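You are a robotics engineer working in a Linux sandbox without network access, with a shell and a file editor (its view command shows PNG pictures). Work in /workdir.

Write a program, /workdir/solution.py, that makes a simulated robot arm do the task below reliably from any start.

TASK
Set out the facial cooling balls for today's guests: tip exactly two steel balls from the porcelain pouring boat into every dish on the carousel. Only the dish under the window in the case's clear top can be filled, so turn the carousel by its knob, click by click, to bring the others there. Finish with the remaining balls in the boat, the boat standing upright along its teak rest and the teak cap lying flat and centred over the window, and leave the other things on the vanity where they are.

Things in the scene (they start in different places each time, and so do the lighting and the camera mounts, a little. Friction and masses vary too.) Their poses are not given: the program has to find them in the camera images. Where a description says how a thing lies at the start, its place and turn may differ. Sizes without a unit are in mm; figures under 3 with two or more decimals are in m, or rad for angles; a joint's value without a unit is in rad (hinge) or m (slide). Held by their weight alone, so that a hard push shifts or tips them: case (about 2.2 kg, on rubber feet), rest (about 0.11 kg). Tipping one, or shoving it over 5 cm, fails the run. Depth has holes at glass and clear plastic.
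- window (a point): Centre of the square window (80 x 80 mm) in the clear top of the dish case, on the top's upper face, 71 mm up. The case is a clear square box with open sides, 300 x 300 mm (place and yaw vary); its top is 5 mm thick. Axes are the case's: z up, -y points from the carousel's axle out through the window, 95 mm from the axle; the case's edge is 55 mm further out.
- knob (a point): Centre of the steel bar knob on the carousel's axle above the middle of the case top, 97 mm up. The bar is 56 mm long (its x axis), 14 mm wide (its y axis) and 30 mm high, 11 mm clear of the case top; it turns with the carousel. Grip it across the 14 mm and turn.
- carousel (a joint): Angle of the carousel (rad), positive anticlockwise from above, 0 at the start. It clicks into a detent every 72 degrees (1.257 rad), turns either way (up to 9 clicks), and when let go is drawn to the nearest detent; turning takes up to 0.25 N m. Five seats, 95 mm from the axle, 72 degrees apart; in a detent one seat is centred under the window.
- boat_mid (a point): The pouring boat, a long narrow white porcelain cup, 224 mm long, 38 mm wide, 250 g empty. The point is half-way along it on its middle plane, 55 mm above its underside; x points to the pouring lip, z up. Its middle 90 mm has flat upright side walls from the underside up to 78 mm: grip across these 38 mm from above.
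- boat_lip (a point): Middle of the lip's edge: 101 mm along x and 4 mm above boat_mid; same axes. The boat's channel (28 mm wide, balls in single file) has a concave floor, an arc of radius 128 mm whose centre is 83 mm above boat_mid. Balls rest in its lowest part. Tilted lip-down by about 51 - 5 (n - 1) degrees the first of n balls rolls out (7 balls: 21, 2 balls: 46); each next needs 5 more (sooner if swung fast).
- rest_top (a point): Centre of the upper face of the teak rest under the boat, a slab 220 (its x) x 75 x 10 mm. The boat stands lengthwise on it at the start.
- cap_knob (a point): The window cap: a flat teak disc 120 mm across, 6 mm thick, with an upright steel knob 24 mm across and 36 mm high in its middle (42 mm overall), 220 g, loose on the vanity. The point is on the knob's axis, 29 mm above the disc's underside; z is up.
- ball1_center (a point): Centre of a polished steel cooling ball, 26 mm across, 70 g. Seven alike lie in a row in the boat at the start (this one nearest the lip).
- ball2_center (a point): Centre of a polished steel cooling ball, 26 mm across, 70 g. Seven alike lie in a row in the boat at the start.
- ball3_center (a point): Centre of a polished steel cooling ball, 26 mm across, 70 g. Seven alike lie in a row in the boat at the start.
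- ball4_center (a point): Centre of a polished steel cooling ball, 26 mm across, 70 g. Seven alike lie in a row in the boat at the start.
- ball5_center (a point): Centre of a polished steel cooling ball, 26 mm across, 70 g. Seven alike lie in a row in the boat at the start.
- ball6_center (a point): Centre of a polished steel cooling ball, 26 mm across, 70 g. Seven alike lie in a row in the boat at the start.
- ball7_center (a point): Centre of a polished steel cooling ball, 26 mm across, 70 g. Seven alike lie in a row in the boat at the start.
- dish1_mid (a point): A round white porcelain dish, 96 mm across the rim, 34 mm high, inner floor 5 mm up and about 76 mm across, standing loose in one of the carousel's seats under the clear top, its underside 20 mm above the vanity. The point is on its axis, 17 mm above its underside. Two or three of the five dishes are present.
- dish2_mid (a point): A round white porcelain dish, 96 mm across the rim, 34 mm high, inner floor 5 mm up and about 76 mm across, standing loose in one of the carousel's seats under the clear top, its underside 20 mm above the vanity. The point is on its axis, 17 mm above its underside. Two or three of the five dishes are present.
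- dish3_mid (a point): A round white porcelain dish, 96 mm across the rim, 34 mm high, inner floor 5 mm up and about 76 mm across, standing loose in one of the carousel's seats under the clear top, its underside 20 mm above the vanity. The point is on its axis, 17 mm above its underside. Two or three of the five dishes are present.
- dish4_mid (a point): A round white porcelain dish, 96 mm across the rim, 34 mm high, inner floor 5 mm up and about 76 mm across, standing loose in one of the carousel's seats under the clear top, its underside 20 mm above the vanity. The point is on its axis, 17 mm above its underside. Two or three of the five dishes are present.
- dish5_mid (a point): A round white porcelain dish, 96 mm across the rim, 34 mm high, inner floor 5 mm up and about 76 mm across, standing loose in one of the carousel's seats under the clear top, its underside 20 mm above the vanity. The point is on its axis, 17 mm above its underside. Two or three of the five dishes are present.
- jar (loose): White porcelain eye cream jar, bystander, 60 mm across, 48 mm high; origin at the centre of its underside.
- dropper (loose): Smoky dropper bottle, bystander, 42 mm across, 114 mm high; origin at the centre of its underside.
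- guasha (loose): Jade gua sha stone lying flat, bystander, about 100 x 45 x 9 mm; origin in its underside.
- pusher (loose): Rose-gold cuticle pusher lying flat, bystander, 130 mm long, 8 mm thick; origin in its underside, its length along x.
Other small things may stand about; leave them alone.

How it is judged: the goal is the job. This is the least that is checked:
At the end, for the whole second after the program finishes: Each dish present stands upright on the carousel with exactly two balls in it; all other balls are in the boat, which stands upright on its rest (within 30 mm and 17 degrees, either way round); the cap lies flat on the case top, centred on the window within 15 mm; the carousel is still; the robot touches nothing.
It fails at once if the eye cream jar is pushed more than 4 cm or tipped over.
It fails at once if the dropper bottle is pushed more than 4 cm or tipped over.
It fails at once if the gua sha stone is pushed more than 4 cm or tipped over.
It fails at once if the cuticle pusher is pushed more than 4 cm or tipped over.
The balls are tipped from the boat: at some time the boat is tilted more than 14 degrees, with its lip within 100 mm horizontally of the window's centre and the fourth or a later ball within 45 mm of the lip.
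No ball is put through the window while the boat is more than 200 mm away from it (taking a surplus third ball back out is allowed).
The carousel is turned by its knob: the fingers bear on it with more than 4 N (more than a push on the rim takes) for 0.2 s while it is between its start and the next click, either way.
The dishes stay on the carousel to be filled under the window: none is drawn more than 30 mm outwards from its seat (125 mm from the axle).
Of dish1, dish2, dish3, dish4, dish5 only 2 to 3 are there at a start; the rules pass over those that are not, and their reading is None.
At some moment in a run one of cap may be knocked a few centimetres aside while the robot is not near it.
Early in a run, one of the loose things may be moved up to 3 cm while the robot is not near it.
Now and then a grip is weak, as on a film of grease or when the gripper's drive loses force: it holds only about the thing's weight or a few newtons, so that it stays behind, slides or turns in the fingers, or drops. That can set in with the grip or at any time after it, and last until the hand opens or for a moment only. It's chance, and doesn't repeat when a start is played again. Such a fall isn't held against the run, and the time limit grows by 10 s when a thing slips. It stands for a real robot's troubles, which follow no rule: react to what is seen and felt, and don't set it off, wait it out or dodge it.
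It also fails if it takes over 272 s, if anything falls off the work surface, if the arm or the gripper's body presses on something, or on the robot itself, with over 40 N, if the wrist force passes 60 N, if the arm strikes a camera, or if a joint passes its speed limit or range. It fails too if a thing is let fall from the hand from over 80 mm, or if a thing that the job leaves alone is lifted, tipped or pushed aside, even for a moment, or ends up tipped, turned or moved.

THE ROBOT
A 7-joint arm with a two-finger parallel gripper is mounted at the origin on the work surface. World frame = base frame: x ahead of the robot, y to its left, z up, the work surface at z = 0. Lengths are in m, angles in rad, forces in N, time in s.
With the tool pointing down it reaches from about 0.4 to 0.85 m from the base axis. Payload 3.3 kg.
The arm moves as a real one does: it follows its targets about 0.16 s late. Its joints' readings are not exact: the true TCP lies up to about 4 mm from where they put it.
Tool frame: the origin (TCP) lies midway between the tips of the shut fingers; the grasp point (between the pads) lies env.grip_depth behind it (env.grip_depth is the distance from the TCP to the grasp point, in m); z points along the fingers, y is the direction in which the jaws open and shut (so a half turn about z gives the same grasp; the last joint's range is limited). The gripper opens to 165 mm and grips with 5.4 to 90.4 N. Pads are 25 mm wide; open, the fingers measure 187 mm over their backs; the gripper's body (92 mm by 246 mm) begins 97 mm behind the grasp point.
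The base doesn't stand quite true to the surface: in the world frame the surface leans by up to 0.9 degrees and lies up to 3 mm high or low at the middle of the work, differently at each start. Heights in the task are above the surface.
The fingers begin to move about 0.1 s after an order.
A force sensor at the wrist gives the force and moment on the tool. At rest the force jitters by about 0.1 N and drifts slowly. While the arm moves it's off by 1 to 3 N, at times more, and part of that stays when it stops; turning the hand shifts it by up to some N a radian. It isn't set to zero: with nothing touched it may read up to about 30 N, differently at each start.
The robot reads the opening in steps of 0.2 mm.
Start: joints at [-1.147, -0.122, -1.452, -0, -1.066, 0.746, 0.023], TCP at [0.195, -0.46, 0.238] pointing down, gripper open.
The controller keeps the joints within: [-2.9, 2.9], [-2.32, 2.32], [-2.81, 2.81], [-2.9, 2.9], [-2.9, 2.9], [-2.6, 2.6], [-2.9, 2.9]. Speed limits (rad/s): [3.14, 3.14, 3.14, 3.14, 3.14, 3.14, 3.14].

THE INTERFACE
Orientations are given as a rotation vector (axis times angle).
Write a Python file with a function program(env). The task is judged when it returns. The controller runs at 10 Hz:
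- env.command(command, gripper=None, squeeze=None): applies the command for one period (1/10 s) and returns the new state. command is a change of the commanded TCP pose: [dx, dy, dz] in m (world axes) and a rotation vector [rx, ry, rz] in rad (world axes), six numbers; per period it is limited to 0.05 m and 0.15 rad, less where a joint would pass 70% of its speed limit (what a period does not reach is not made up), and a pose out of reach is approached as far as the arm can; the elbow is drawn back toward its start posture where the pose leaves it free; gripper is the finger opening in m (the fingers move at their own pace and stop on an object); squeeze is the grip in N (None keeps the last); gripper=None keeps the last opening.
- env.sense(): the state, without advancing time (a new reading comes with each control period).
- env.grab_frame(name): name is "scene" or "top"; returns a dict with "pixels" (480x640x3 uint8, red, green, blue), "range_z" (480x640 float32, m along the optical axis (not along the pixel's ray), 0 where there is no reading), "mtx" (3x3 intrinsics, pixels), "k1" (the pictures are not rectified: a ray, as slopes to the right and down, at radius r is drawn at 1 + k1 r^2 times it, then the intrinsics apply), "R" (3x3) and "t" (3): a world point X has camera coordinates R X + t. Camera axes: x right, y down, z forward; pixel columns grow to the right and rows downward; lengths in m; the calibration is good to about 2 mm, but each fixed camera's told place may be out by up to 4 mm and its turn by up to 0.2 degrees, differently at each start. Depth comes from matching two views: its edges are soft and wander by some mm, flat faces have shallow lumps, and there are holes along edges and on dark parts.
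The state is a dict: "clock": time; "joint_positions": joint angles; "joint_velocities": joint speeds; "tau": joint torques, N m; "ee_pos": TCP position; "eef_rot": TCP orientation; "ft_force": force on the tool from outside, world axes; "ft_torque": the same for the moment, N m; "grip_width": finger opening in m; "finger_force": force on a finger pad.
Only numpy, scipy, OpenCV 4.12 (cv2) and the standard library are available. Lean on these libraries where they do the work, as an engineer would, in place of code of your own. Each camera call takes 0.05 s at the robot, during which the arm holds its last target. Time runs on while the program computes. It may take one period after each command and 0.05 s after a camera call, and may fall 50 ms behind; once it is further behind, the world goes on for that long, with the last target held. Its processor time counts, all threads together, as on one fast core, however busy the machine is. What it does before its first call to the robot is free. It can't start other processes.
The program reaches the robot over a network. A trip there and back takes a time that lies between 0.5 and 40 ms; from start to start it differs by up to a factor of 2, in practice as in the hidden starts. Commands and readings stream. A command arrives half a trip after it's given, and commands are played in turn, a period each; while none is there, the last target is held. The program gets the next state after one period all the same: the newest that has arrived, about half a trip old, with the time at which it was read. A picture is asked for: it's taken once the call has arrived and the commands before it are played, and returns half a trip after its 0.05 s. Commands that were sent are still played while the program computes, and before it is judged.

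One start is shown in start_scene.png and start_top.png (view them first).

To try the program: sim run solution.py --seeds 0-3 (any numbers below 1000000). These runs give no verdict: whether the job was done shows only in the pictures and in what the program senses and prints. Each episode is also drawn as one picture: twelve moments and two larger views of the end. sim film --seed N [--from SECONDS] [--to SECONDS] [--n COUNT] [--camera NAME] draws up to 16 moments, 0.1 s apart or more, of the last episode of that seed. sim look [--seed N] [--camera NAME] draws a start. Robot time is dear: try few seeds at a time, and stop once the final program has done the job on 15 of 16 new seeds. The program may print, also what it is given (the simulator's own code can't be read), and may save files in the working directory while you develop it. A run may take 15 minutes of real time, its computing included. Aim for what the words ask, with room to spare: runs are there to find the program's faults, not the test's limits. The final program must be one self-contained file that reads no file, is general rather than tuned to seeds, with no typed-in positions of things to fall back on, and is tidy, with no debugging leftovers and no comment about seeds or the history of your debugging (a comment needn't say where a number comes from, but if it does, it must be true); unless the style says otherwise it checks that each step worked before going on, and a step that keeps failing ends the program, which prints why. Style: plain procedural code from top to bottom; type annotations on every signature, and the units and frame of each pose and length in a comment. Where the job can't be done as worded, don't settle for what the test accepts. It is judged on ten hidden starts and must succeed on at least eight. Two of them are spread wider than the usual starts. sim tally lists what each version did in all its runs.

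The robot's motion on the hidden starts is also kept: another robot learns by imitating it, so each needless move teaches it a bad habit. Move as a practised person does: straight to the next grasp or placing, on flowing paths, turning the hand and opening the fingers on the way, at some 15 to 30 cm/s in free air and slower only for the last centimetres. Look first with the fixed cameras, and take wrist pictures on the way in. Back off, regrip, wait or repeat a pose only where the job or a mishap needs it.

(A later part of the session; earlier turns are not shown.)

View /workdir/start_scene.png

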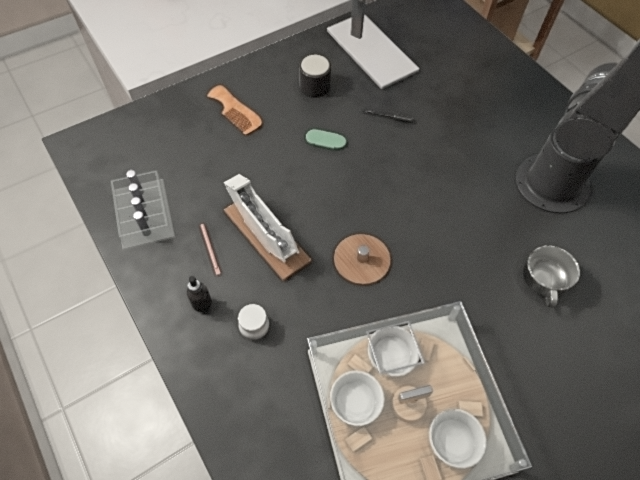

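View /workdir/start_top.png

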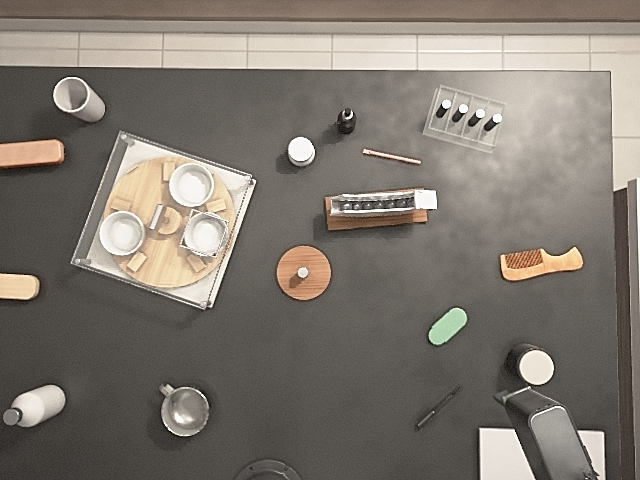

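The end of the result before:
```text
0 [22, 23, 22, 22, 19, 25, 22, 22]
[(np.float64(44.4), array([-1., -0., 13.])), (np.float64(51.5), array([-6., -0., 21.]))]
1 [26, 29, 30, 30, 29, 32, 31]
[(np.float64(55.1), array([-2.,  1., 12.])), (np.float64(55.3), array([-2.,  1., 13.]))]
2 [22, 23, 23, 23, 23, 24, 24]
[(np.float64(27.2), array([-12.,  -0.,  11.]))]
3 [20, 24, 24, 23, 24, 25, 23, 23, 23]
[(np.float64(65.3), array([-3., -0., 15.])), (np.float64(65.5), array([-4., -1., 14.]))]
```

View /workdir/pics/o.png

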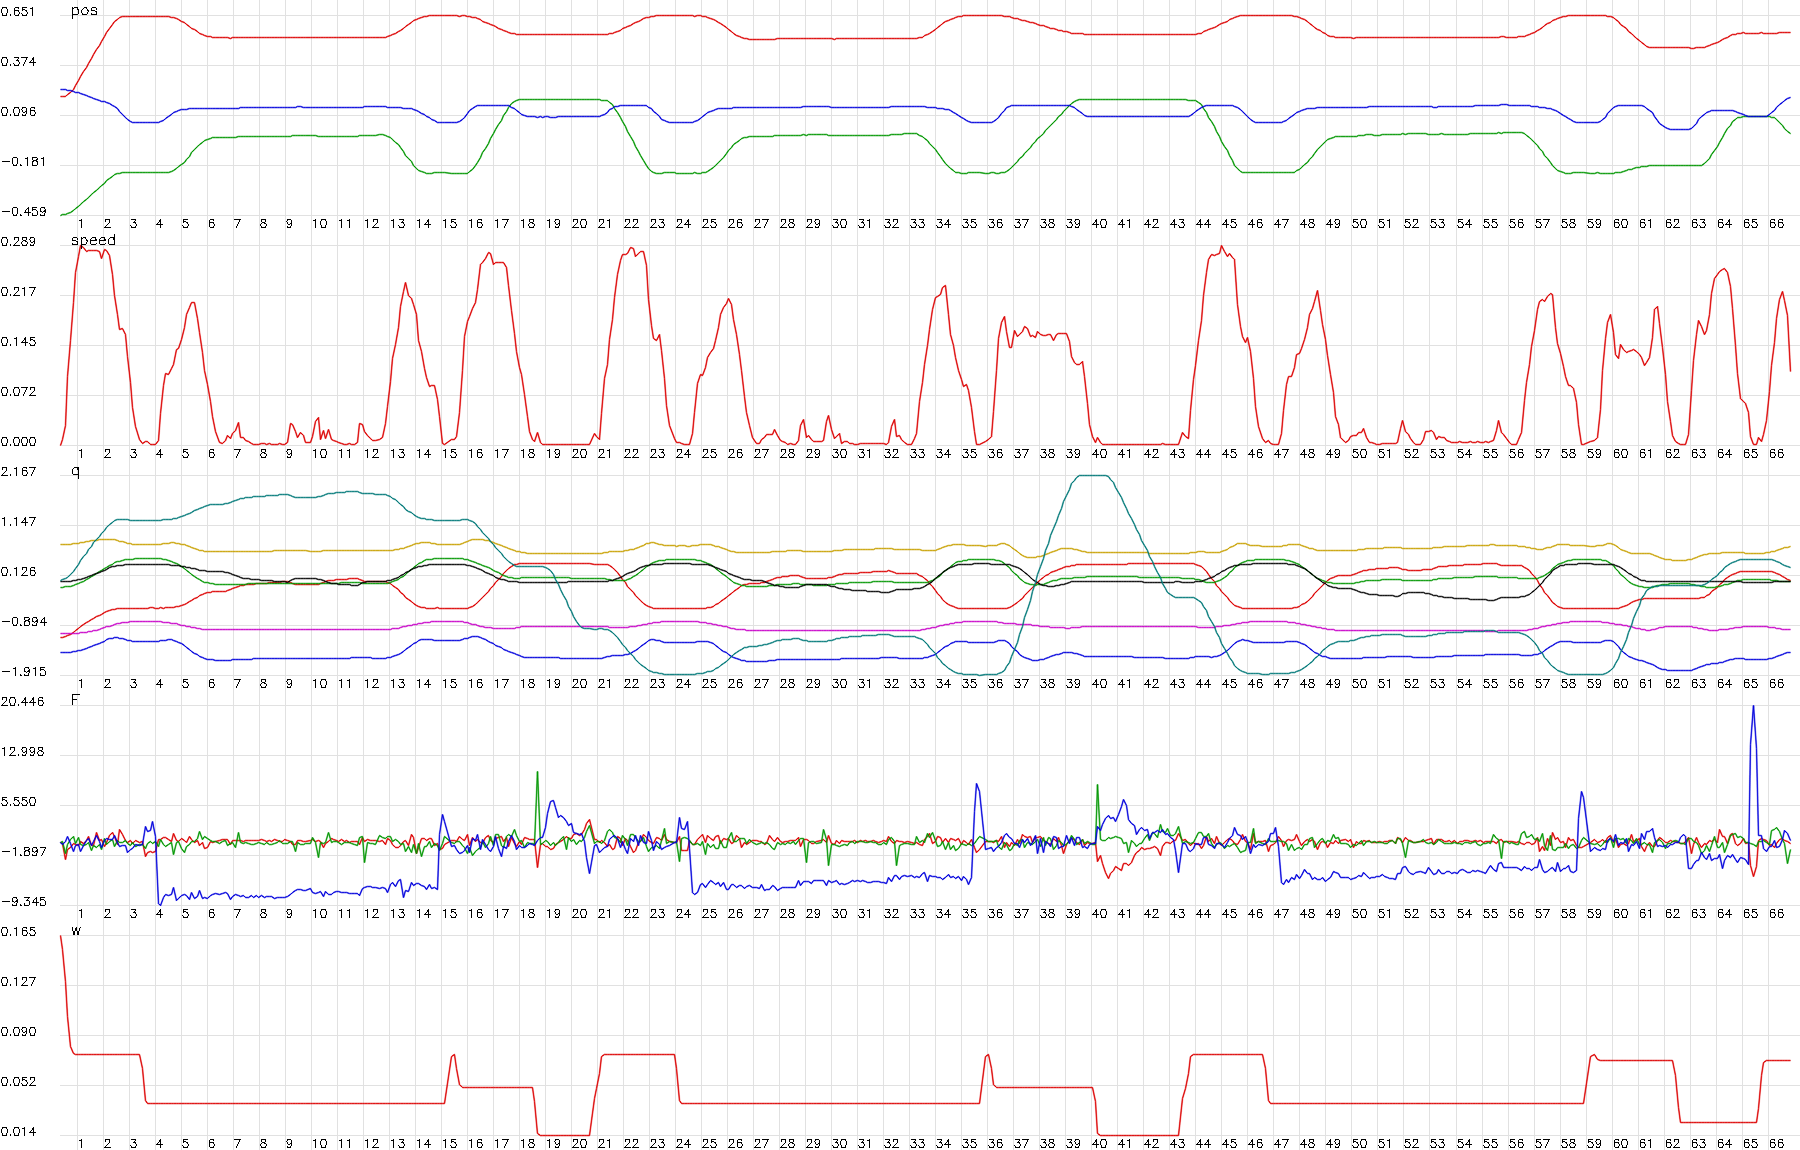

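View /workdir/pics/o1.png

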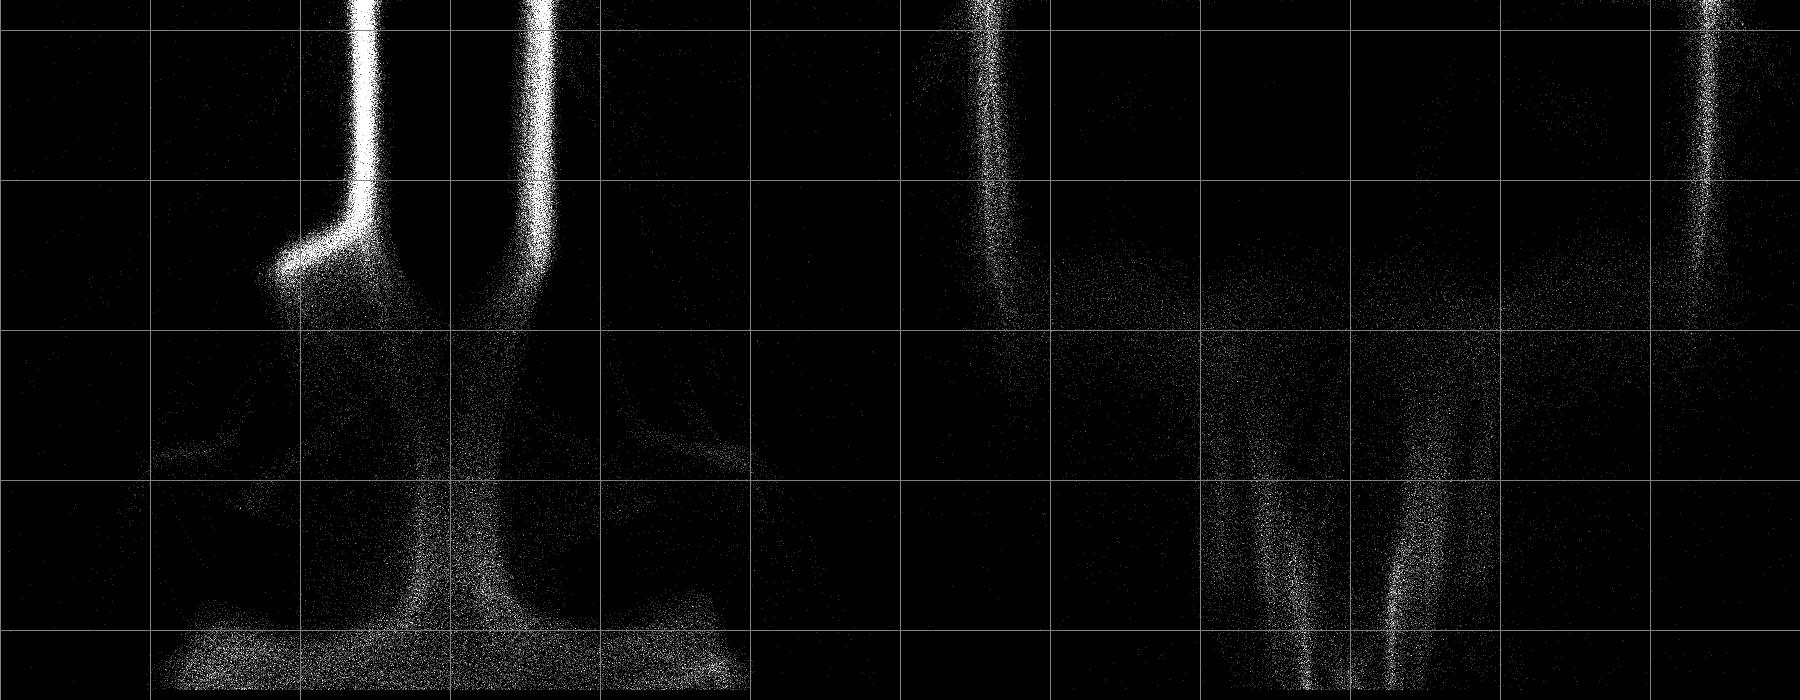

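```bash
cd /workdir; cat > c_move.py <<'E'


# ---------------------------------------------------------------- moving

class Failure(Exception):
    """A step that keeps failing; it ends the program."""


@dataclass
class Robot:
    """The link to the robot, and what has been measured and ordered so far."""
    env: Any
    cameras: dict[str, Camera]
    tilt: Rotation      # table axes -> base axes
    origin: Array       # m, base frame: origin of the table frame
    states: list[dict]  # all readings, the newest last
    pose: Array         # last ordered pose
    velocity: Array     # its change per s


def look(robot: Robot, name: str) -> View:
    """Take a picture."""
    return make_view(robot.cameras[name], robot.env.grab_frame(name))


def force(robot: Robot, samples: int = 1) -> Array:
    """Mean of the newest wrist force readings (N, base axes), sensor offset included."""
    return np.mean([state["ft_force"] for state in robot.states[-samples:]], axis=0)


def tcp_of(robot: Robot, pose: Array) -> tuple[Array, Rotation]:
    """The TCP's place (m) and orientation in the base frame, for a pose."""
    turn = robot.tilt * Rotation.from_euler("ZYX", [pose[3], pose[4], np.pi])
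    return robot.origin + robot.tilt.apply(pose[:3]) + turn.apply([0, 0, robot.env.grip_depth]), turn


def measured_pose(robot: Robot) -> Array:
    """The pose according to the joints' readings."""
    turn = Rotation.from_rotvec(robot.states[-1]["eef_rot"])
    grasp = robot.states[-1]["ee_pos"] - turn.apply([0, 0, robot.env.grip_depth])
    heading, lean, _ = (robot.tilt.inv() * turn).as_euler("ZYX")
    return np.r_[robot.tilt.inv().apply(grasp - robot.origin), robot.pose[3] + wrap(heading - robot.pose[3]), lean]


def at_height(pose: Array, z: float) -> Array:
    """The same pose at another height (m)."""
    return np.r_[pose[:2], z, pose[3:]]


def step(robot: Robot, pose: Array, opening: float | None = None, squeeze: float | None = None) -> None:
    """Order a pose, and optionally a finger opening (m) and a grip (N), for one period."""
    old_place, old_turn = tcp_of(robot, robot.pose)
    new_place, new_turn = tcp_of(robot, pose)
    change = np.r_[new_place - old_place, (new_turn * old_turn.inv()).as_rotvec()]
    robot.states.append(robot.env.command(change, gripper=opening, squeeze=squeeze))
    robot.pose, robot.velocity = np.array(pose), (pose - robot.pose) / PERIOD


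def halt(robot: Robot) -> None:
    """Stop where the hand is now, taking back the orders that it still lags behind."""
    step(robot, measured_pose(robot))
    step(robot, robot.pose)


def plan(robot: Robot, legs: list[tuple[Array, float]], blend: float, turn_rate: float = 1.3) -> Array:
    """One pose per period along legs (end pose, speed in m/s), turning at up to turn_rate (rad/s).

    A moving average over the time blend (s) rounds the corners and ramps the speed from the present one.
    """
    coast = robot.velocity * blend / 2
    poses, times = [robot.pose - coast, robot.pose + coast], [-blend, 0.0]
    for pose, speed in legs:
        change = pose - poses[-1]
        times.append(times[-1] + max(np.linalg.norm(change[:3]) / speed, np.linalg.norm(change[3:]) / turn_rate, 1e-3))
        poses.append(pose)
    ticks = np.arange(1, np.ceil((times[-1] + blend) / PERIOD) + 1) * PERIOD
    window = ticks[:, None] - np.linspace(0, blend, 25)
    return np.column_stack([np.interp(window, times, values).mean(axis=1) for values in np.transpose(poses)])


def follow(robot: Robot, path: Array, opening: float | None = None, stop: Callable[[], bool] | None = None) -> bool:
    """Run along a planned path, setting the finger opening (m) on the way. False if stop() ended it early."""
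    for pose in path:
        step(robot, pose, opening)
        if stop is not None and stop():
            return False
    return True


def grasp_headings(xy: Array, heading: float, end_xy: Array, turn: float) -> list[float]:
    """Those half-turn equivalents of a heading at xy (m) that leave the last joint room for a turn (rad) at end_xy."""
    def fits(place: Array, option: float) -> bool:
        return abs(np.pi - option + np.arctan2(place[1], place[0])) < WRIST_RANGE
    options = heading % np.pi + np.pi * np.arange(-1, 3)
    return [option for option in options if fits(xy, option) and fits(end_xy, option + turn)]


def approach(robot: Robot, grasp: Array) -> Array:
    """The path up, over and down to a grasp pose."""
    legs = [(grasp + 0.015 * UP, 0.2), (grasp, 0.08)]
    if np.linalg.norm(grasp[:2] - robot.pose[:2]) > 0.004 or abs(grasp[3] - robot.pose[3]) > 0.1:
        legs.insert(0, (at_height(grasp, HOVER_Z), FAST))
        if robot.pose[2] < HOVER_Z - 0.02:
            legs.insert(0, (at_height(robot.pose, HOVER_Z), FAST))
    return plan(robot, legs, 0.5)


def reach(robot: Robot, path: Array, opening: float) -> bool:
    """Run along an approach with the fingers open (m). False if they land on something."""
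    free = force(robot, 2)
    if follow(robot, path, opening, lambda: robot.pose[2] < HOVER_Z - 0.01 and force(robot)[2] - free[2] > 9):
        return True
    print("the fingers landed on something")
    halt(robot)
    return False


def holding(robot: Robot, width: float, squeeze: float = 0.0) -> bool:
    """Whether a thing of a width (m) is between the fingers, borne on with most of the ordered grip (N)."""
    state = robot.states[-1]
    return abs(state["grip_width"] - width) < 0.004 and state["finger_force"] >= 0.6 * squeeze


def grip(robot: Robot, width: float, squeeze: float, opening: float) -> bool:
    """Shut the fingers on a thing of a width (m) with a force (N), afresh if the grip is weak.

    False, with the fingers at the opening (m) again, if no firm grip comes about.
    """
    for _ in range(2):
        for _ in range(8):
            step(robot, robot.pose, 0.0, squeeze)
            if holding(robot, width, squeeze):
                return True
        there = holding(robot, width)
        print("the grip is weak" if there else "the grip missed")
        release(robot, opening)
        if not there:
            break
    return False


def release(robot: Robot, opening: float) -> None:
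    """Open the fingers (m) and wait until they are nearly there."""
    for _ in range(8):
        step(robot, robot.pose, opening)
        if robot.states[-1]["grip_width"] > opening - 0.015:
            return


def set_down(robot: Robot, path: Array, width: float) -> bool:
    """Carry a thing of a width (m) along a path that ends straight down, until it lands. False if it is lost."""
    floor = path[-1]
    for pose in np.vstack([path, [floor] * 3]):
        low = pose[2] < floor[2] + 0.045 and np.linalg.norm(pose[:2] - floor[:2]) < 0.012
        step(robot, pose, None, LANDING_GRIP if low else None)
        if not holding(robot, width):
            return False
        carried = np.median([state["ft_force"][2] for state in robot.states[-12:-2]])
        if low and force(robot)[2] - carried > 4.5:
            step(robot, at_height(pose, measured_pose(robot)[2]))
            break
    return True


def stand_back(robot: Robot, opening: float) -> None:
    """Lift the open fingers (m) clear, and out of the cameras' line of sight to what was under them."""
    above = at_height(robot.pose, max(robot.pose[2], HOVER_Z))
    aside = robot.pose[:2] - robot.cameras["scene"].eye[:2]
    away = np.r_[above[:2] + 0.1 * aside / np.linalg.norm(aside), HOVER_Z + 0.06, above[3], 0]
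    follow(robot, plan(robot, [(above, 0.22), (away, FAST)], 0.5), opening)
E
python3 - <<'E'
s=open('d_task.py').read()
s=s[:s.index('def update_case')]
s=s.replace("np.array([0, 0, 0, np.pi, 0]))","np.array([0, 0, 0, np.pi, 0]), np.zeros(5))")
s+='''def spots_differ(one: Array, other: Array, distance: float, angle: float) -> bool:
    """Whether two spots are more than a distance (m) or an angle (rad, either way round) apart."""
    return np.linalg.norm(one[:2] - other[:2]) > distance or abs(wrap(one[2] - other[2], np.pi)) > angle


def boat_is_home(scene: Scene) -> bool:
    """Whether the boat stands well on its rest."""
    return not spots_differ(scene.boat, scene.rest, 0.016, np.radians(8))


def update_case(scene: Scene, view: View) -> bool:
    """Read the case's place and the carousel's turn from a picture. False if they are hidden."""
    found = find_case(view)
    if found is None:
        return False
    scene.case, bar = found
    errors = [abs(wrap(bar - scene.case[2] - scene.bar - clicks * CLICK, np.pi)) for clicks in range(SEATS)]
    scene.clicks = int(np.argmin(errors))
    return True


def update_boat(scene: Scene, view: View) -> bool:
    """Correct the boat's spot if a picture shows it elsewhere. False if it is not seen standing."""
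    boat = find_boat(view)
    if boat is not None and spots_differ(boat, scene.boat, 0.009, np.radians(5)):
        scene.boat = boat
    return boat is not None


def update_rest(scene: Scene, view: View) -> None:
    """Correct the rest's spot if a picture shows it elsewhere."""
    rest = find_rest(view)
    if rest is not None and spots_differ(rest, scene.rest, 0.008, np.radians(4)):
        scene.rest = rest


def update_cap(scene: Scene, view: View) -> bool:
    """Find the cap in a picture, on the vanity or on the case. False if it is not seen."""
    for level in (0.0, CASE_TOP):
        centre = find_cap(view, level)
        if centre is not None:
            scene.cap = np.r_[centre, level]
            return True
    return False


def refresh(robot: Robot, scene: Scene, update: Callable[[Scene, View], bool], names: tuple[str, ...] = CAMERAS) -> bool:
    """Try an update with one camera after another until it works."""
    return any(update(scene, look(robot, name)) for name in names)


def balls_in_boat(scene: Scene) -> int:
    """The balls not yet in a dish."""
    return BALLS - sum(scene.dishes.values())


# ---------------------------------------------------------------- the order of work

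def clicks_between(turned: int, seat: int) -> int:
    """The shortest signed turn (clicks) that brings a dish's seat to the window, from so many clicks turned."""
    return (-seat - turned + 2) % SEATS - 2


def knob_grasp(scene: Scene, turned: int, clicks: int) -> tuple[list[float], int]:
    """The hand's headings (rad) for a turn by so many clicks, and the clicks that the wrist has room for."""
    axle, bar = scene.case[:2], scene.case[2] + scene.bar + turned * CLICK
    if not grasp_headings(axle, bar, axle, clicks * CLICK):
        clicks = int(np.sign(clicks))
    return grasp_headings(axle, bar, axle, clicks * CLICK), clicks


def grasps_ahead(scene: Scene, order: tuple[int, ...]) -> list[tuple[list[float], float]]:
    """The grasps of knob and boat for filling dishes in an order: possible headings and the turn made (rad)."""
    grasps, turned = [], scene.clicks
    for seat in order:
        while clicks_between(turned, seat):
            headings, clicks = knob_grasp(scene, turned, clicks_between(turned, seat))
            grasps.append((headings, clicks * CLICK))
            turned += clicks
        grasps.append((grasp_headings(scene.boat[:2], scene.boat[2], seat_xy(scene.case, 0),
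                                      wrap(scene.case[2] - scene.boat[2])), 0.0))
    return grasps


def least_twist(heading: float, grasps: list[tuple[list[float], float]]) -> tuple[float, float]:
    """The least effort (rad of turning) for a row of grasps from a heading, and the first one's heading for it."""
    if not grasps:
        return 0.0, heading
    (options, turn), *later = grasps
    if not options:
        raise Failure("the wrist cannot turn far enough for a grasp")
    return min((np.pi + abs(option - heading) + 2 * abs(turn) + least_twist(option + turn, later)[0], option)
               for option in options)


# ---------------------------------------------------------------- the carousel

def turn_knob(robot: Robot, scene: Scene, order: tuple[int, ...]) -> None:
    """One go at turning the first dish of an order to the window."""
    _, clicks = knob_grasp(scene, scene.clicks, clicks_between(scene.clicks, order[0]))
    _, heading = least_twist(robot.pose[3], grasps_ahead(scene, order))
    turned = reach(robot, approach(robot, np.r_[scene.case[:2], KNOB_Z + 0.002, heading, 0]), KNOB_OPENING)
    free = force(robot, 2)
    turned = turned and grip(robot, KNOB_SIZE[1], KNOB_GRIP, KNOB_OPENING)
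    if turned:
        path = plan(robot, [(robot.pose + [0, 0, 0, clicks * CLICK, 0], SLOW)], 0.4, 1.1)
        give = np.zeros(5)          # m: the hand yields to the axle instead of dragging the case
        for pose in np.vstack([path, path[-1]]):
            push = force(robot) - free
            give[:3] += 6e-5 * (push - np.clip(push, -2, 2))
            step(robot, pose + give)
            turned = holding(robot, KNOB_SIZE[1])
            if not turned:
                print("the knob slipped in the fingers")
                break
        step(robot, robot.pose, KNOB_OPENING)
        update_boat(scene, look(robot, "top"))
        release(robot, KNOB_OPENING)
    if turned:
        scene.clicks = (scene.clicks + clicks) % SEATS
        return
    stand_back(robot, KNOB_OPENING)
    if not refresh(robot, scene, update_case):
        raise Failure("the knob cannot be seen")


# ---------------------------------------------------------------- the boat

class Hold(NamedTuple):
    """How the hand has the boat, and how it is to carry it."""
    turn: float         # rad, the hand's heading less the boat's: a multiple of pi
    side: int           # 1 if the tool's x axis points to the lip, -1 if to the tail
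    heading: float      # rad, of the boat when pouring
    carry_z: float      # m, of boat_mid on the way


def tilted(point: Array, tilt: float) -> Array:
    """Points [x, z] of the boat frame as [ahead, up] (m) from boat_mid, the boat tilted lip-down (rad)."""
    return point @ np.array([[np.cos(tilt), -np.sin(tilt)], [np.sin(tilt), np.cos(tilt)]])


def spill_tilt(balls: int) -> float:
    """The tilt (rad) at which the first of so many balls rolls out."""
    return np.radians(50.5 - 5 * (balls - 1))


def boat_pose(hold: Hold, spot: Array, z: float, tilt: float = 0.0) -> Array:
    """The hand's pose for boat_mid at a spot and a height (m), the boat tilted lip-down (rad)."""
    return np.r_[spot[:2], z, spot[2] + hold.turn, hold.side * (tilt - BACK_LEAN)]


def pouring_pose(scene: Scene, hold: Hold, aim: float, tilt: float) -> Array:
    """The hand's pose for a tilt (rad) at the window, with the hull just clear of the case.

    The boat turns about the centre of its channel's arc, which does not swing the balls. That centre is
    placed so that a ball leaving at the tilt aim (rad) falls through the middle of the window.
    """
    behind = BALL_THROW + tilted(LIP - ARC_CENTRE, aim)[0] + tilted(ARC_CENTRE, tilt)[0]
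    spot = np.r_[seat_xy(scene.case, 0) - behind * unit(hold.heading), hold.heading]
    return boat_pose(hold, spot, CASE_TOP + HULL_GAP - tilted(HULL, tilt)[:, 1].min(), tilt)


def plan_hold(scene: Scene, hand_heading: float) -> Hold:
    """For a grasp with the hand at a heading (rad): a way to the window that is clear of tall things."""
    def clearance(heading: float) -> float:
        end = np.r_[seat_xy(scene.case, 0) - (BALL_THROW + LIP[0]) * unit(heading), heading]
        return min(distance_to_boat(scene.tall, spot).min(initial=0.08) for spot in np.linspace(scene.boat, end, 8))
    square = scene.boat[2] + wrap(scene.case[2] - scene.boat[2])
    heading = min(square + np.radians(np.arange(-24, 25, 4)),
                  key=lambda option: abs(option - scene.boat[2]) - 30 * clearance(option))
    underside = CASE_TOP + HULL_GAP if clearance(heading) > 0.055 else 0.13
    turn = hand_heading - scene.boat[2]
    return Hold(turn, round(np.cos(turn)), heading, underside + BOAT_MID_Z)


def prow_height(robot: Robot, hold: Hold, view: View) -> float:
    """How high (m) the walls beside the lip are in the boat frame, were the boat held as planned; NaN if unseen."""
    pose = measured_pose(robot)
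    ahead = unit(pose[3] - hold.turn)
    points = points_of(view, np.abs(view.height - pose[2]) < 0.09) - pose[:3]
    points = points[np.abs(points[:, :2] @ [-ahead[1], ahead[0]]) < 0.028]
    profile = tilted(np.c_[points[:, :2] @ ahead, points[:, 2]], -(hold.side * pose[4] + BACK_LEAN))
    heights = profile[(np.abs(profile[:, 0] - 0.075) < 0.035) & (np.abs(profile[:, 1]) < 0.06), 1]
    return np.percentile(heights, 95) if len(heights) > 50 else np.nan


def pitch_moment(robot: Robot, hold: Hold) -> float:
    """The moment (N m) about the jaw axis, lip-down positive, less its steady change with the hand's lean."""
    pose = measured_pose(robot)
    return hold.side * (robot.states[-1]["ft_torque"][:2] @ unit(pose[3] + np.pi / 2) + LEAN_MOMENT * pose[4])


def tip_out_ball(robot: Robot, scene: Scene, hold: Hold, aim: float, tilt: float, due: float) -> tuple[float, float]:
    """Tilt on from tilt, creeping from just short of the tilt due (rad), until a ball is felt to go.

    The row behind it swings up to the lip within half a second, so the lip is raised at once.
    Returns the tilt (rad) that was reached and the weight (N) that the boat lost.
    """
    rates, moments, loads = [0.0], [], [force(robot)[2]]
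    while tilt < due + np.radians(4) and holding(robot, BOAT_WIDTH, BOAT_GRIP):
        short = max(due - np.radians(2.5) - tilt, 0)
        rates.append(min(rates[-1] + np.radians(3), CREEP + 2.5 * short, np.radians(15)))
        tilt += rates[-1] * PERIOD
        step(robot, pouring_pose(scene, hold, aim, tilt))
        moments.append(pitch_moment(robot, hold))
        loads.append(force(robot)[2])
        if len(moments) > 5 and rates[-1] < 1.5 * CREEP:
            unrest = np.sqrt(max(rates[-5] / CREEP, 1))
            rolls_over = moments[-1] - np.median(moments[-5:-1]) > 0.028 * unrest
            lighter = loads[-1] - np.median(loads[-7:-1]) > 0.55 * unrest
            if rolls_over or lighter:
                break
    for share in (0.7, 1, 1, 1, 1, 1, 1):
        step(robot, pouring_pose(scene, hold, aim, tilt - share * TIP_BACK))
    return tilt, force(robot, 4)[2] - np.median(loads[-8:-1] or loads)


def pour(robot: Robot, scene: Scene, hold: Hold, seat: int, prow: float) -> bool:
    """Carry the boat to the window and tip balls out one by one until the dish of a seat has its share.

    False if the grip failed or the boat shifted in it; prow is the prow_height (m) before the lift.
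    """
    due = spill_tilt(balls_in_boat(scene))
    aim = due + np.radians(2.5) * (BALLS_PER_DISH - scene.dishes[seat] - 1)
    tilt = due - np.radians(11)
    free = force(robot, 2)
    legs = [(boat_pose(hold, scene.boat, hold.carry_z), MEDIUM), (pouring_pose(scene, hold, aim, tilt), 0.22)]
    bumped = lambda: robot.pose[2] > hold.carry_z - 0.03 and np.linalg.norm((force(robot) - free)[:2]) > 10
    if not follow(robot, plan(robot, legs, 0.8, 0.5), stop=lambda: bumped() or not holding(robot, BOAT_WIDTH, BOAT_GRIP)):
        if bumped():
            halt(robot)
        return False
    step(robot, robot.pose)
    view = look(robot, "scene")
    update_rest(scene, view)
    for _ in range(2 * TRIES):
        print("DBG prow", round(1000 * prow, 1), round(1000 * prow_height(robot, hold, view), 1))
        if not holding(robot, BOAT_WIDTH, BOAT_GRIP) or abs(prow_height(robot, hold, view) - prow) > 0.01:
            return False
        reached, lost = tip_out_ball(robot, scene, hold, aim, tilt, due)
        view = look(robot, "scene")
        felt = lost > BALL_WEIGHT * 0.6 and holding(robot, BOAT_WIDTH, BOAT_GRIP)
        gone = max(len(find_balls(view, seat_xy(scene.case, 0))) - scene.dishes[seat], int(felt))
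        print("DBG tip", round(np.degrees(due), 1), round(np.degrees(reached), 1), "lost", round(lost, 2), "seen", len(find_balls(view, seat_xy(scene.case, 0))))
        scene.dishes[seat] += gone
        if scene.dishes[seat] >= BALLS_PER_DISH:
            return not abs(prow_height(robot, hold, view) - prow) > 0.01
        if not gone and reached > aim + np.radians(6):
            return False
        tilt = reached - TIP_BACK
        due = min(reached + np.radians(5), spill_tilt(balls_in_boat(scene))) if gone else max(due, reached)
    return False


def return_boat(robot: Robot, scene: Scene, hold: Hold, trusted: bool) -> None:
    """Stand the boat on its rest and let go; after a mishap feel the way down, and look where it stands."""
    home = np.r_[scene.rest[:2], scene.boat[2] + wrap(scene.rest[2] - scene.boat[2], np.pi)]
    landed = boat_pose(hold, home, REST_TOP + BOAT_MID_Z)
    legs = [(landed + (0.009 if trusted else 0.04) * UP, MEDIUM), (landed - 0.008 * UP, SLOW)]
    if np.linalg.norm(robot.pose[:2] - home[:2]) > 0.015:
        legs.insert(0, (at_height(landed, hold.carry_z), 0.22))
    elif robot.pose[2] < legs[0][0][2]:
        legs.pop(0)
    placed = holding(robot, BOAT_WIDTH) and set_down(robot, plan(robot, legs, 0.7, 0.8), BOAT_WIDTH)
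    scene.boat = home
    if placed and trusted:
        step(robot, robot.pose, BOAT_OPENING)
        return
    print("the boat shifted in the hand" if placed else "the boat left the hand")
    if placed:
        release(robot, BOAT_OPENING)
    stand_back(robot, BOAT_OPENING)
    if not refresh(robot, scene, update_boat, ("scene", "top")):
        follow(robot, plan(robot, [(np.r_[scene.case[:2], robot.pose[2:]], FAST)], 0.5))
        if not refresh(robot, scene, update_boat):
            raise Failure("the boat has fallen over")


def rehome_boat(robot: Robot, scene: Scene) -> None:
    """Bring a boat that stands off its rest back onto it."""
    for _ in range(TRIES):
        if boat_is_home(scene):
            return
        update_rest(scene, look(robot, "scene"))
        options = grasp_headings(scene.boat[:2], scene.boat[2], scene.rest[:2], wrap(scene.rest[2] - scene.boat[2], np.pi))
        hold = plan_hold(scene, least_twist(robot.pose[3], [(options, 0.0)])[1])
        level = REST_TOP if distance_to_boat(scene.boat[None, :2], scene.rest)[0] < 0.04 else 0.0
        grasp = boat_pose(hold, scene.boat, level + BOAT_MID_Z)
        held = reach(robot, approach(robot, grasp), BOAT_OPENING) and grip(robot, BOAT_WIDTH, BOAT_GRIP, BOAT_OPENING)
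        if held:
            follow(robot, plan(robot, [(at_height(grasp, hold.carry_z), MEDIUM)], 0.5))
        return_boat(robot, scene, hold, trusted=False)
    if not boat_is_home(scene):
        raise Failure("the boat cannot be stood on its rest")


def recount(robot: Robot, scene: Scene, seat: int) -> list[Array]:
    """Settle the count in the dish at the window by both cameras and the count so far. Returns the balls seen."""
    sightings = [find_balls(look(robot, name), seat_xy(scene.case, 0)) for name in CAMERAS]
    print("DBG recount", scene.dishes[seat], [len(s) for s in sightings])
    scene.dishes[seat] = int(np.median([scene.dishes[seat], *map(len, sightings)]))
    return min(sightings, key=lambda balls: abs(len(balls) - scene.dishes[seat]))


def fill_dish(robot: Robot, scene: Scene, order: tuple[int, ...]) -> None:
    """One go at the first dish of an order: take the boat, pour, and stand the boat on its rest again."""
    hold = plan_hold(scene, least_twist(robot.pose[3], grasps_ahead(scene, order))[1])
    if not reach(robot, approach(robot, boat_pose(hold, scene.boat, REST_TOP + BOAT_MID_Z)), BOAT_OPENING):
        return_boat(robot, scene, hold, trusted=False)
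        return
    view = look(robot, "scene")
    if not (update_case(scene, view) or update_case(scene, look(robot, "top"))):
        raise Failure("the case cannot be seen")
    if clicks_between(scene.clicks, order[0]):
        print("the carousel is not at the right click")
        return
    gripped = grip(robot, BOAT_WIDTH, BOAT_GRIP, BOAT_OPENING)
    trusted = gripped and pour(robot, scene, hold, order[0], prow_height(robot, hold, view))
    return_boat(robot, scene, hold, trusted)
    recount(robot, scene, order[0])
    release(robot, BOAT_OPENING)
    rehome_boat(robot, scene)


# ---------------------------------------------------------------- a surplus ball

def ball_grasp(scene: Scene, balls: list[Array], heading: float) -> Array:
    """The pose on one of the balls (m) with most room for the fingers among dish, window and the other balls."""
    dish = seat_xy(scene.case, 0)
    case_axes = np.array([unit(scene.case[2]), unit(scene.case[2] + np.pi / 2)])
    outline = np.array([[x, side * (BALL_OPENING / 2 + y)]      # m, hand frame
                        for x in (-0.0125, 0, 0.0125) for y in (0, 0.011) for side in (-1, 1)])
    candidates = []
    for index, ball in enumerate(balls):
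        others = np.reshape(balls[:index] + balls[index + 1:], (-1, 1, 2))
        for option in heading + np.radians(np.arange(-90, 90, 10)):
            for shift in (-0.005, 0, 0.005):
                centre = ball + shift * unit(option)
                fingers = centre + outline @ np.array([unit(option), unit(option + np.pi / 2)])
                room = min(0.043 - np.linalg.norm(fingers - dish, axis=1).max(),
                           0.04 - np.abs((fingers - dish) @ case_axes.T).max(),
                           np.linalg.norm(fingers - others, axis=2).min(initial=1) - 0.006)
                candidates.append((room - 0.2 * abs(shift), *centre, option))
    _, x, y, option = max(candidates)
    return np.array([x, y, BALL_Z + 0.005, option, 0])


def take_ball_back(robot: Robot, scene: Scene, seat: int) -> None:
    """One go at moving a surplus ball from the dish at the window back into the boat."""
    balls = recount(robot, scene, seat)
    if scene.dishes[seat] <= BALLS_PER_DISH or not balls:
        return
    print("taking a surplus ball back")
    grasp = ball_grasp(scene, balls, np.pi)
    legs = [(at_height(robot.pose, HOVER_Z), FAST), (at_height(grasp, HOVER_Z), FAST),
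            (at_height(grasp, CASE_TOP + 0.02), MEDIUM), (grasp, SLOW)]
    reach(robot, plan(robot, legs, 0.5), BALL_OPENING)
    if robot.pose[2] < CASE_TOP - 0.015 and grip(robot, BALL_SIZE, BALL_GRIP, BALL_OPENING):
        options = grasp_headings(scene.boat[:2], scene.boat[2], scene.boat[:2], 0.0)
        drop = np.r_[scene.boat[:2], RIM_Z + 0.018, least_twist(robot.pose[3], [(options, 0.0)])[1], 0]
        legs = [(at_height(robot.pose, HOVER_Z), MEDIUM), (at_height(drop, HOVER_Z), FAST), (drop, 0.1)]
        if not follow(robot, plan(robot, legs, 0.5), stop=lambda: not holding(robot, BALL_SIZE)):
            if np.linalg.norm(robot.pose[:2] - seat_xy(scene.case, 0)) > 0.04:
                raise Failure("a ball was dropped outside the boat and the dishes")
        else:
            scene.dishes[seat] -= 1
            step(robot, robot.pose)
            release(robot, BALL_SIZE + 0.025)
            recount(robot, scene, seat)
            return
    halt(robot)
    follow(robot, plan(robot, [(at_height(robot.pose, HOVER_Z), MEDIUM), (np.r_[scene.boat[:2], HOVER_Z, robot.pose[3:]], FAST)], 0.5))


# ---------------------------------------------------------------- the cap

def cap_grasp(robot: Robot, scene: Scene) -> Array:
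    """The pose on the cap's knob, the hand's long body lying alongside the boat."""
    options = grasp_headings(scene.cap[:2], scene.boat[2] + np.pi / 2, seat_xy(scene.case, 0), 0.0)
    return np.r_[scene.cap[:2], scene.cap[2] + CAP_GRIP_Z, least_twist(robot.pose[3], [(options, 0.0)])[1], 0]


def cap_window(robot: Robot, scene: Scene) -> None:
    """One go at laying the cap over the window."""
    grasp = cap_grasp(robot, scene)
    nearly_over = lambda: robot.pose[2] > HOVER_Z - 0.02 and np.linalg.norm(robot.pose[:2] - grasp[:2]) < 0.035
    follow(robot, approach(robot, grasp), CAP_OPENING, nearly_over)
    print("DBG cap before", scene.cap)
    update_cap(scene, look(robot, "scene"))         # it may have been knocked aside since the last look
    print("DBG cap after", scene.cap)
    grasp = cap_grasp(robot, scene)
    legs = [(at_height(grasp, max(grasp[2] + 0.05, HOVER_Z - 0.05)), 0.22), (grasp + 0.015 * UP, 0.2), (grasp, 0.08)]
    if reach(robot, plan(robot, legs, 0.5), CAP_OPENING) and grip(robot, CAP_KNOB_WIDTH, CAP_GRIP, CAP_OPENING):
        landed = np.r_[seat_xy(scene.case, 0), CASE_TOP + CAP_GRIP_Z, grasp[3:]]
        if scene.cap[2] > 0:        # on the case it may lie partly under the bar, so it is moved just off the top
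            legs = [(grasp + 0.003 * UP, SLOW), (landed + 0.003 * UP, 0.08)]
        else:
            over = landed + 0.04 * UP
            legs = [(at_height(grasp, over[2]), 0.22), (over, 0.25), (landed + 0.011 * UP, 0.1)]
        if not set_down(robot, plan(robot, legs + [(landed - 0.008 * UP, SLOW)], 0.5), CAP_KNOB_WIDTH):
            print("the cap left the hand")
        else:
            release(robot, CAP_OPENING)
    stand_back(robot, CAP_OPENING)


def cap_is_home(scene: Scene) -> bool:
    """Whether the cap lies centred over the window."""
    return scene.cap[2] > 0 and np.linalg.norm(scene.cap[:2] - seat_xy(scene.case, 0)) < 0.009


# ---------------------------------------------------------------- the job

def serve_dish(robot: Robot, scene: Scene, order: tuple[int, ...]) -> None:
    """Bring the first dish of an order to the window and leave exactly its share of balls in it."""
    seat = order[0]
    for _ in range(2 * TRIES):
        if clicks_between(scene.clicks, seat):
            turn_knob(robot, scene, order)
        elif scene.dishes[seat] < BALLS_PER_DISH:
            fill_dish(robot, scene, order)
        else:
            take_ball_back(robot, scene, seat)
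        if scene.dishes[seat] == BALLS_PER_DISH:
            return
    raise Failure(f"after {2 * TRIES} goes a dish holds {scene.dishes[seat]} balls")


def close_window(robot: Robot, scene: Scene) -> None:
    """Lay the cap over the window, and see that it lies there."""
    update_cap(scene, look(robot, "scene"))
    for _ in range(TRIES):
        cap_window(robot, scene)
        if not refresh(robot, scene, update_cap, ("scene", "top")):
            raise Failure("the cap is not seen lying flat anywhere")
        print("DBG cap", scene.cap[:2] - seat_xy(scene.case, 0))
        if cap_is_home(scene):
            return
    raise Failure("the cap cannot be laid over the window")


def program(env: Any) -> None:
    """Do the job, or print why it cannot be done."""
    try:
        robot, views = connect(env)
        scene = survey(views)
        order = min(permutations(scene.dishes), key=lambda seats: least_twist(robot.pose[3], grasps_ahead(scene, seats)))
        print("DBG", scene.case, order, scene.boat, scene.cap)
        for done in range(len(order)):
            serve_dish(robot, scene, order[done:])
        close_window(robot, scene)
        if not (refresh(robot, scene, update_boat, ("scene", "top")) and boat_is_home(scene)):
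            print("DBG boat not seen home", scene.boat, scene.rest)
        print(f"Done: {len(order)} dishes filled, the boat on its rest, the window capped.")
    except Failure as failure:
        print(f"Stopped: {failure}.")
'''
open('d_task.py','w').write(s)
s=open('a_head.py').read()
s=s[:s.index('CASE_TOP =')]+'''CASE_TOP = 0.071                # m above the vanity
SEAT_RADIUS = 0.095             # m from the axle, also to the window's centre
SEATS = 5
CLICK = 2 * np.pi / SEATS       # rad
KNOB_Z = 0.097                  # m above the vanity
KNOB_SIZE = (0.056, 0.014, 0.030)       # m, knob frame
REST_TOP = 0.010                # m above the vanity
TEAK = 0.1                      # least redness of teak

CAP_RADIUS = 0.060              # m
CAP_THICKNESS = 0.006           # m
CAP_KNOB_WIDTH = 0.024          # m
CAP_GRIP_Z = 0.030              # m above the cap's underside

BALLS = 7                       # in the boat at the start
BALLS_PER_DISH = 2
BALL_SIZE = 0.026               # m
BALL_WEIGHT = 0.69              # N
BALL_Z = 0.038                  # m above the vanity, centre of a ball in a dish
BALL_THROW = 0.022              # m that a ball flies ahead of the lip on its way down to the window

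BOAT_WIDTH = 0.038              # m
BOAT_MID_Z = 0.055              # m above the boat's underside
RIM_Z = 0.088                   # m above the vanity, the middle of the boat's walls on the rest
LIP = np.array([0.101, 0.004])                          # m, [x, z] in the boat frame
ARC_CENTRE = np.array([0.0, 0.083])                     # m, [x, z] in the boat frame
HULL = np.array([[0.105, -0.003], [0.045, -0.055]])     # m, [x, z] in the boat frame: corners of its underside
HULL_GAP = 0.013                # m kept between the hull and the case top
BACK_LEAN = np.radians(20)      # the hand takes the boat leaning back, so it pours near upright and hides no dish
CREEP = np.radians(2.5)         # rad/s of tilt while a ball is about to go
TIP_BACK = np.radians(5)        # rad that the lip is raised after each ball
LEAN_MOMENT = 2.4               # N m per rad of lean, from the weight of hand and boat

START_TCP = np.array([0.195, -0.46, 0.238])             # m, base frame: the controller's target at the start
WRIST_RANGE = 2.8               # rad, usable part of the last joint's range
UP = np.array([0, 0, 1.0, 0, 0])                        # a pose's change per m of lift
HOVER_Z = 0.16                  # m above the vanity: the fingers pass over everything
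FAST, MEDIUM, SLOW = 0.28, 0.15, 0.03                   # m/s
KNOB_OPENING, BOAT_OPENING, CAP_OPENING, BALL_OPENING = 0.05, 0.075, 0.065, 0.038       # m
KNOB_GRIP, BOAT_GRIP, CAP_GRIP, BALL_GRIP = 50, 80, 50, 25                              # N
LANDING_GRIP = 20               # N: light enough for a thing to settle in the fingers as it is set down
TRIES = 4                       # of any step
'''
open('a_head.py','w').write(s)
E
cat a_head.py b_see.py c_move.py d_task.py > solution.py; time ./go.sh solution.py 5-8
```

```text
seed 5: ran (60.87 s, 0.15 s of it while the program computed)
  peaks (forces smoothed over 0.04 s; joint_speed as a share of its limit): {'wrist_N': 16.53, 'joint_speed': 0.6}
  printed:
       0.2 DBG [0.5882 0.217  1.3996] (1, 3) [ 0.6361 -0.1546  1.6413] [ 0.4372 -0.3319  0.    ]
      12.9 DBG prow 18.1 21.8
      16.2 DBG tip 20.5 21.6 lost 0.6 seen 1
      16.2 DBG prow 18.1 22.5
      18.9 DBG tip 25.5 25.5 lost 1.01 seen 2
      21.4 DBG recount 2 [2, 2]
      32.3 the boat shifted in the hand
      34.2 DBG recount 0 [0, 0]
      38.8 DBG prow 16.0 24.1
      41.0 DBG tip 30.5 28.9 lost 0.87 seen 1
      41.0 DBG prow 16.0 16.5
      44.0 DBG tip 33.9 34.6 lost 0.8 seen 2
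      46.4 DBG recount 2 [2, 1]
      48.3 DBG cap before [ 0.4372 -0.3319  0.    ]
      48.3 DBG cap after [ 0.4901 -0.3487  0.    ]
      50.6 the cap left the hand
      51.8 DBG cap [-0.0826 -0.472 ]
      52.4 DBG cap before [ 0.4896 -0.3485  0.    ]
      52.5 DBG cap after [ 0.4896 -0.3486  0.    ]
      59.3 DBG cap [-0.0012 -0.0037]
      59.3 Done: 2 dishes filled, the boat on its rest, the window capped.
    data/r_1141303.pkl
seed 6: stopped at 77.65 s: the program stopped with an error, or used up its computing time (77.65 s, 0.05 s of it while the program computed)
  peaks (forces smoothed over 0.04 s; joint_speed as a share of its limit): {'wrist_N': 20.16, 'joint_speed': 0.51}
  printed:
    Traceback (most recent call last):
      File "/workdir/dev_solution.py", line 1004, in program
        _pk.dump((e.log,e.frames),open(name,'wb')); builtins.print(name)
        ~~~~~~~~^^^^^^^^^^^^^^^^^^^^^^^^^^^^^^^^^^
    OSError: [Errno 27] File too large
       0.2 DBG [0.5731 0.1895 1.469 ] (0, 4, 3) [ 0.5678 -0.3335  1.7833] [ 0.4652 -0.0707  0.    ]
       6.3 DBG prow 16.2 22.3
       9.8 DBG tip 20.5 22.1 lost 0.61 seen 1
       9.8 DBG prow 16.2 23.8
      12.8 DBG tip 25.5 26.3 lost 0.78 seen 2
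      15.9 DBG recount 2 [2, 2]
      28.2 DBG prow 13.9 22.8
      30.4 DBG tip 30.5 29.1 lost 0.71 seen 1
      30.4 DBG prow 13.9 20.6
      33.1 DBG tip 34.1 33.9 lost 0.24 seen 1
      33.1 DBG prow 13.9 21.9
      35.8 DBG tip 34.1 35.0 lost 0.56 seen 2
      38.9 DBG recount 2 [2, 2]
      51.2 DBG prow 12.3 21.8
      53.6 DBG tip 40.5 39.4 lost 1.03 seen 2
      56.8 DBG recount 2 [1, 1]
      61.3 DBG prow 13.1 18.5
      64.4 DBG tip 45.5 46.4 lost 1.1 seen 2
      68.1 the boat shifted in the hand
      70.0 DBG recount 2 [2, 2]
      71.8 DBG cap before [ 0.4663 -0.0294  0.    ]
      71.9 DBG cap after [ 0.4663 -0.0296  0.    ]
      77.4 DBG cap [ 0.0007 -0.0015]
      77.5 Done: 3 dishes filled, the boat on its rest, the window capped.
seed 7: stopped at 104.22 s: the program stopped with an error, or used up its computing time (104.22 s, 0.11 s of it while the program computed)
  peaks (forces smoothed over 0.04 s; joint_speed as a share of its limit): {'wrist_N': 9.18, 'joint_speed': 0.38}
  printed:
    Traceback (most recent call last):
      File "/workdir/dev_solution.py", line 1004, in program
        _pk.dump((e.log,e.frames),open(name,'wb')); builtins.print(name)
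        ~~~~~~~~^^^^^^^^^^^^^^^^^^^^^^^^^^^^^^^^^^
    OSError: [Errno 27] File too large
       0.2 DBG [0.5753 0.2229 1.3517] (0, 1, 4) [ 0.5961 -0.3151  1.5786] [ 0.4321 -0.1721  0.    ]
       6.5 DBG prow 16.6 23.1
       9.6 DBG tip 20.5 21.4 lost 0.71 seen 1
       9.6 DBG prow 16.6 23.0
      12.1 DBG tip 25.5 24.9 lost 0.62 seen 2
      15.3 DBG recount 2 [2, 2]
      27.8 DBG prow 13.8 25.4
      31.6 the boat shifted in the hand
      33.5 DBG recount 0 [0, 0]
      38.8 DBG prow 14.7 25.4
      42.6 the boat shifted in the hand
      47.5 DBG recount 0 [0, 0]
      54.3 DBG prow 14.7 25.3
      58.1 the boat shifted in the hand
      60.0 DBG recount 0 [0, 0]
      65.2 DBG prow 14.5 26.9
      69.0 the boat shifted in the hand
      70.9 DBG recount 0 [0, 0]
      76.2 DBG prow 15.3 26.6
      80.0 the boat shifted in the hand
      81.9 DBG recount 0 [0, 0]
      87.3 DBG prow 14.8 27.4
      91.1 the boat shifted in the hand
      93.0 DBG recount 0 [0, 0]
      98.3 DBG prow 16.1 27.6
     102.1 the boat shifted in the hand
     104.0 DBG recount 0 [0, 0]
     104.1 Stopped: after 8 goes a dish holds 0 balls.
seed 8: stopped at 78.44 s: the program stopped with an error, or used up its computing time (78.44 s, 0.1 s of it while the program computed)
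  peaks (forces smoothed over 0.04 s; joint_speed as a share of its limit): {'wrist_N': 12.01, 'joint_speed': 0.24}
  printed:
    Traceback (most recent call last):
      File "/workdir/dev_solution.py", line 1004, in program
        _pk.dump((e.log,e.frames),open(name,'wb')); builtins.print(name)
        ~~~~~~~~^^^^^^^^^^^^^^^^^^^^^^^^^^^^^^^^^^
    OSError: [Errno 27] File too large
       0.2 DBG [0.5624 0.2277 1.8013] (0, 4, 1) [ 0.6726 -0.1181  1.3837] [ 0.4429 -0.2028  0.    ]
       6.4 DBG prow 11.7 26.4
       9.5 the boat shifted in the hand
      11.4 DBG recount 0 [0, 0]
      16.0 DBG prow 13.9 26.2
      19.1 the boat shifted in the hand
      21.0 DBG recount 0 [0, 0]
      25.5 DBG prow 12.9 28.0
      28.6 the boat shifted in the hand
      30.6 DBG recount 0 [0, 0]
      35.1 DBG prow 12.8 27.2
      38.0 the boat shifted in the hand
      39.9 DBG recount 0 [0, 0]
      44.5 DBG prow 13.4 27.3
      47.6 the boat shifted in the hand
      49.5 DBG recount 0 [0, 0]
      54.1 DBG prow 12.5 25.2
      57.2 the boat shifted in the hand
      59.1 DBG recount 0 [0, 0]
      63.7 DBG prow 12.4 27.3
      66.8 the boat shifted in the hand
      68.7 DBG recount 0 [0, 0]
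      73.2 DBG prow 13.2 25.5
      76.2 the boat shifted in the hand
      78.2 DBG recount 0 [0, 0]
      78.3 Stopped: after 8 goes a dish holds 0 balls.
seed 5 drawn, picture: /workdir/pics/film_26_5.png
seed 6 drawn, picture: /workdir/pics/film_26_6.png
seed 7 drawn, picture: /workdir/pics/film_26_7.png
seed 8 drawn, picture: /workdir/pics/film_26_8.png
4 run


real	5m20.398s
user	0m0.098s
sys	0m0.008s
```

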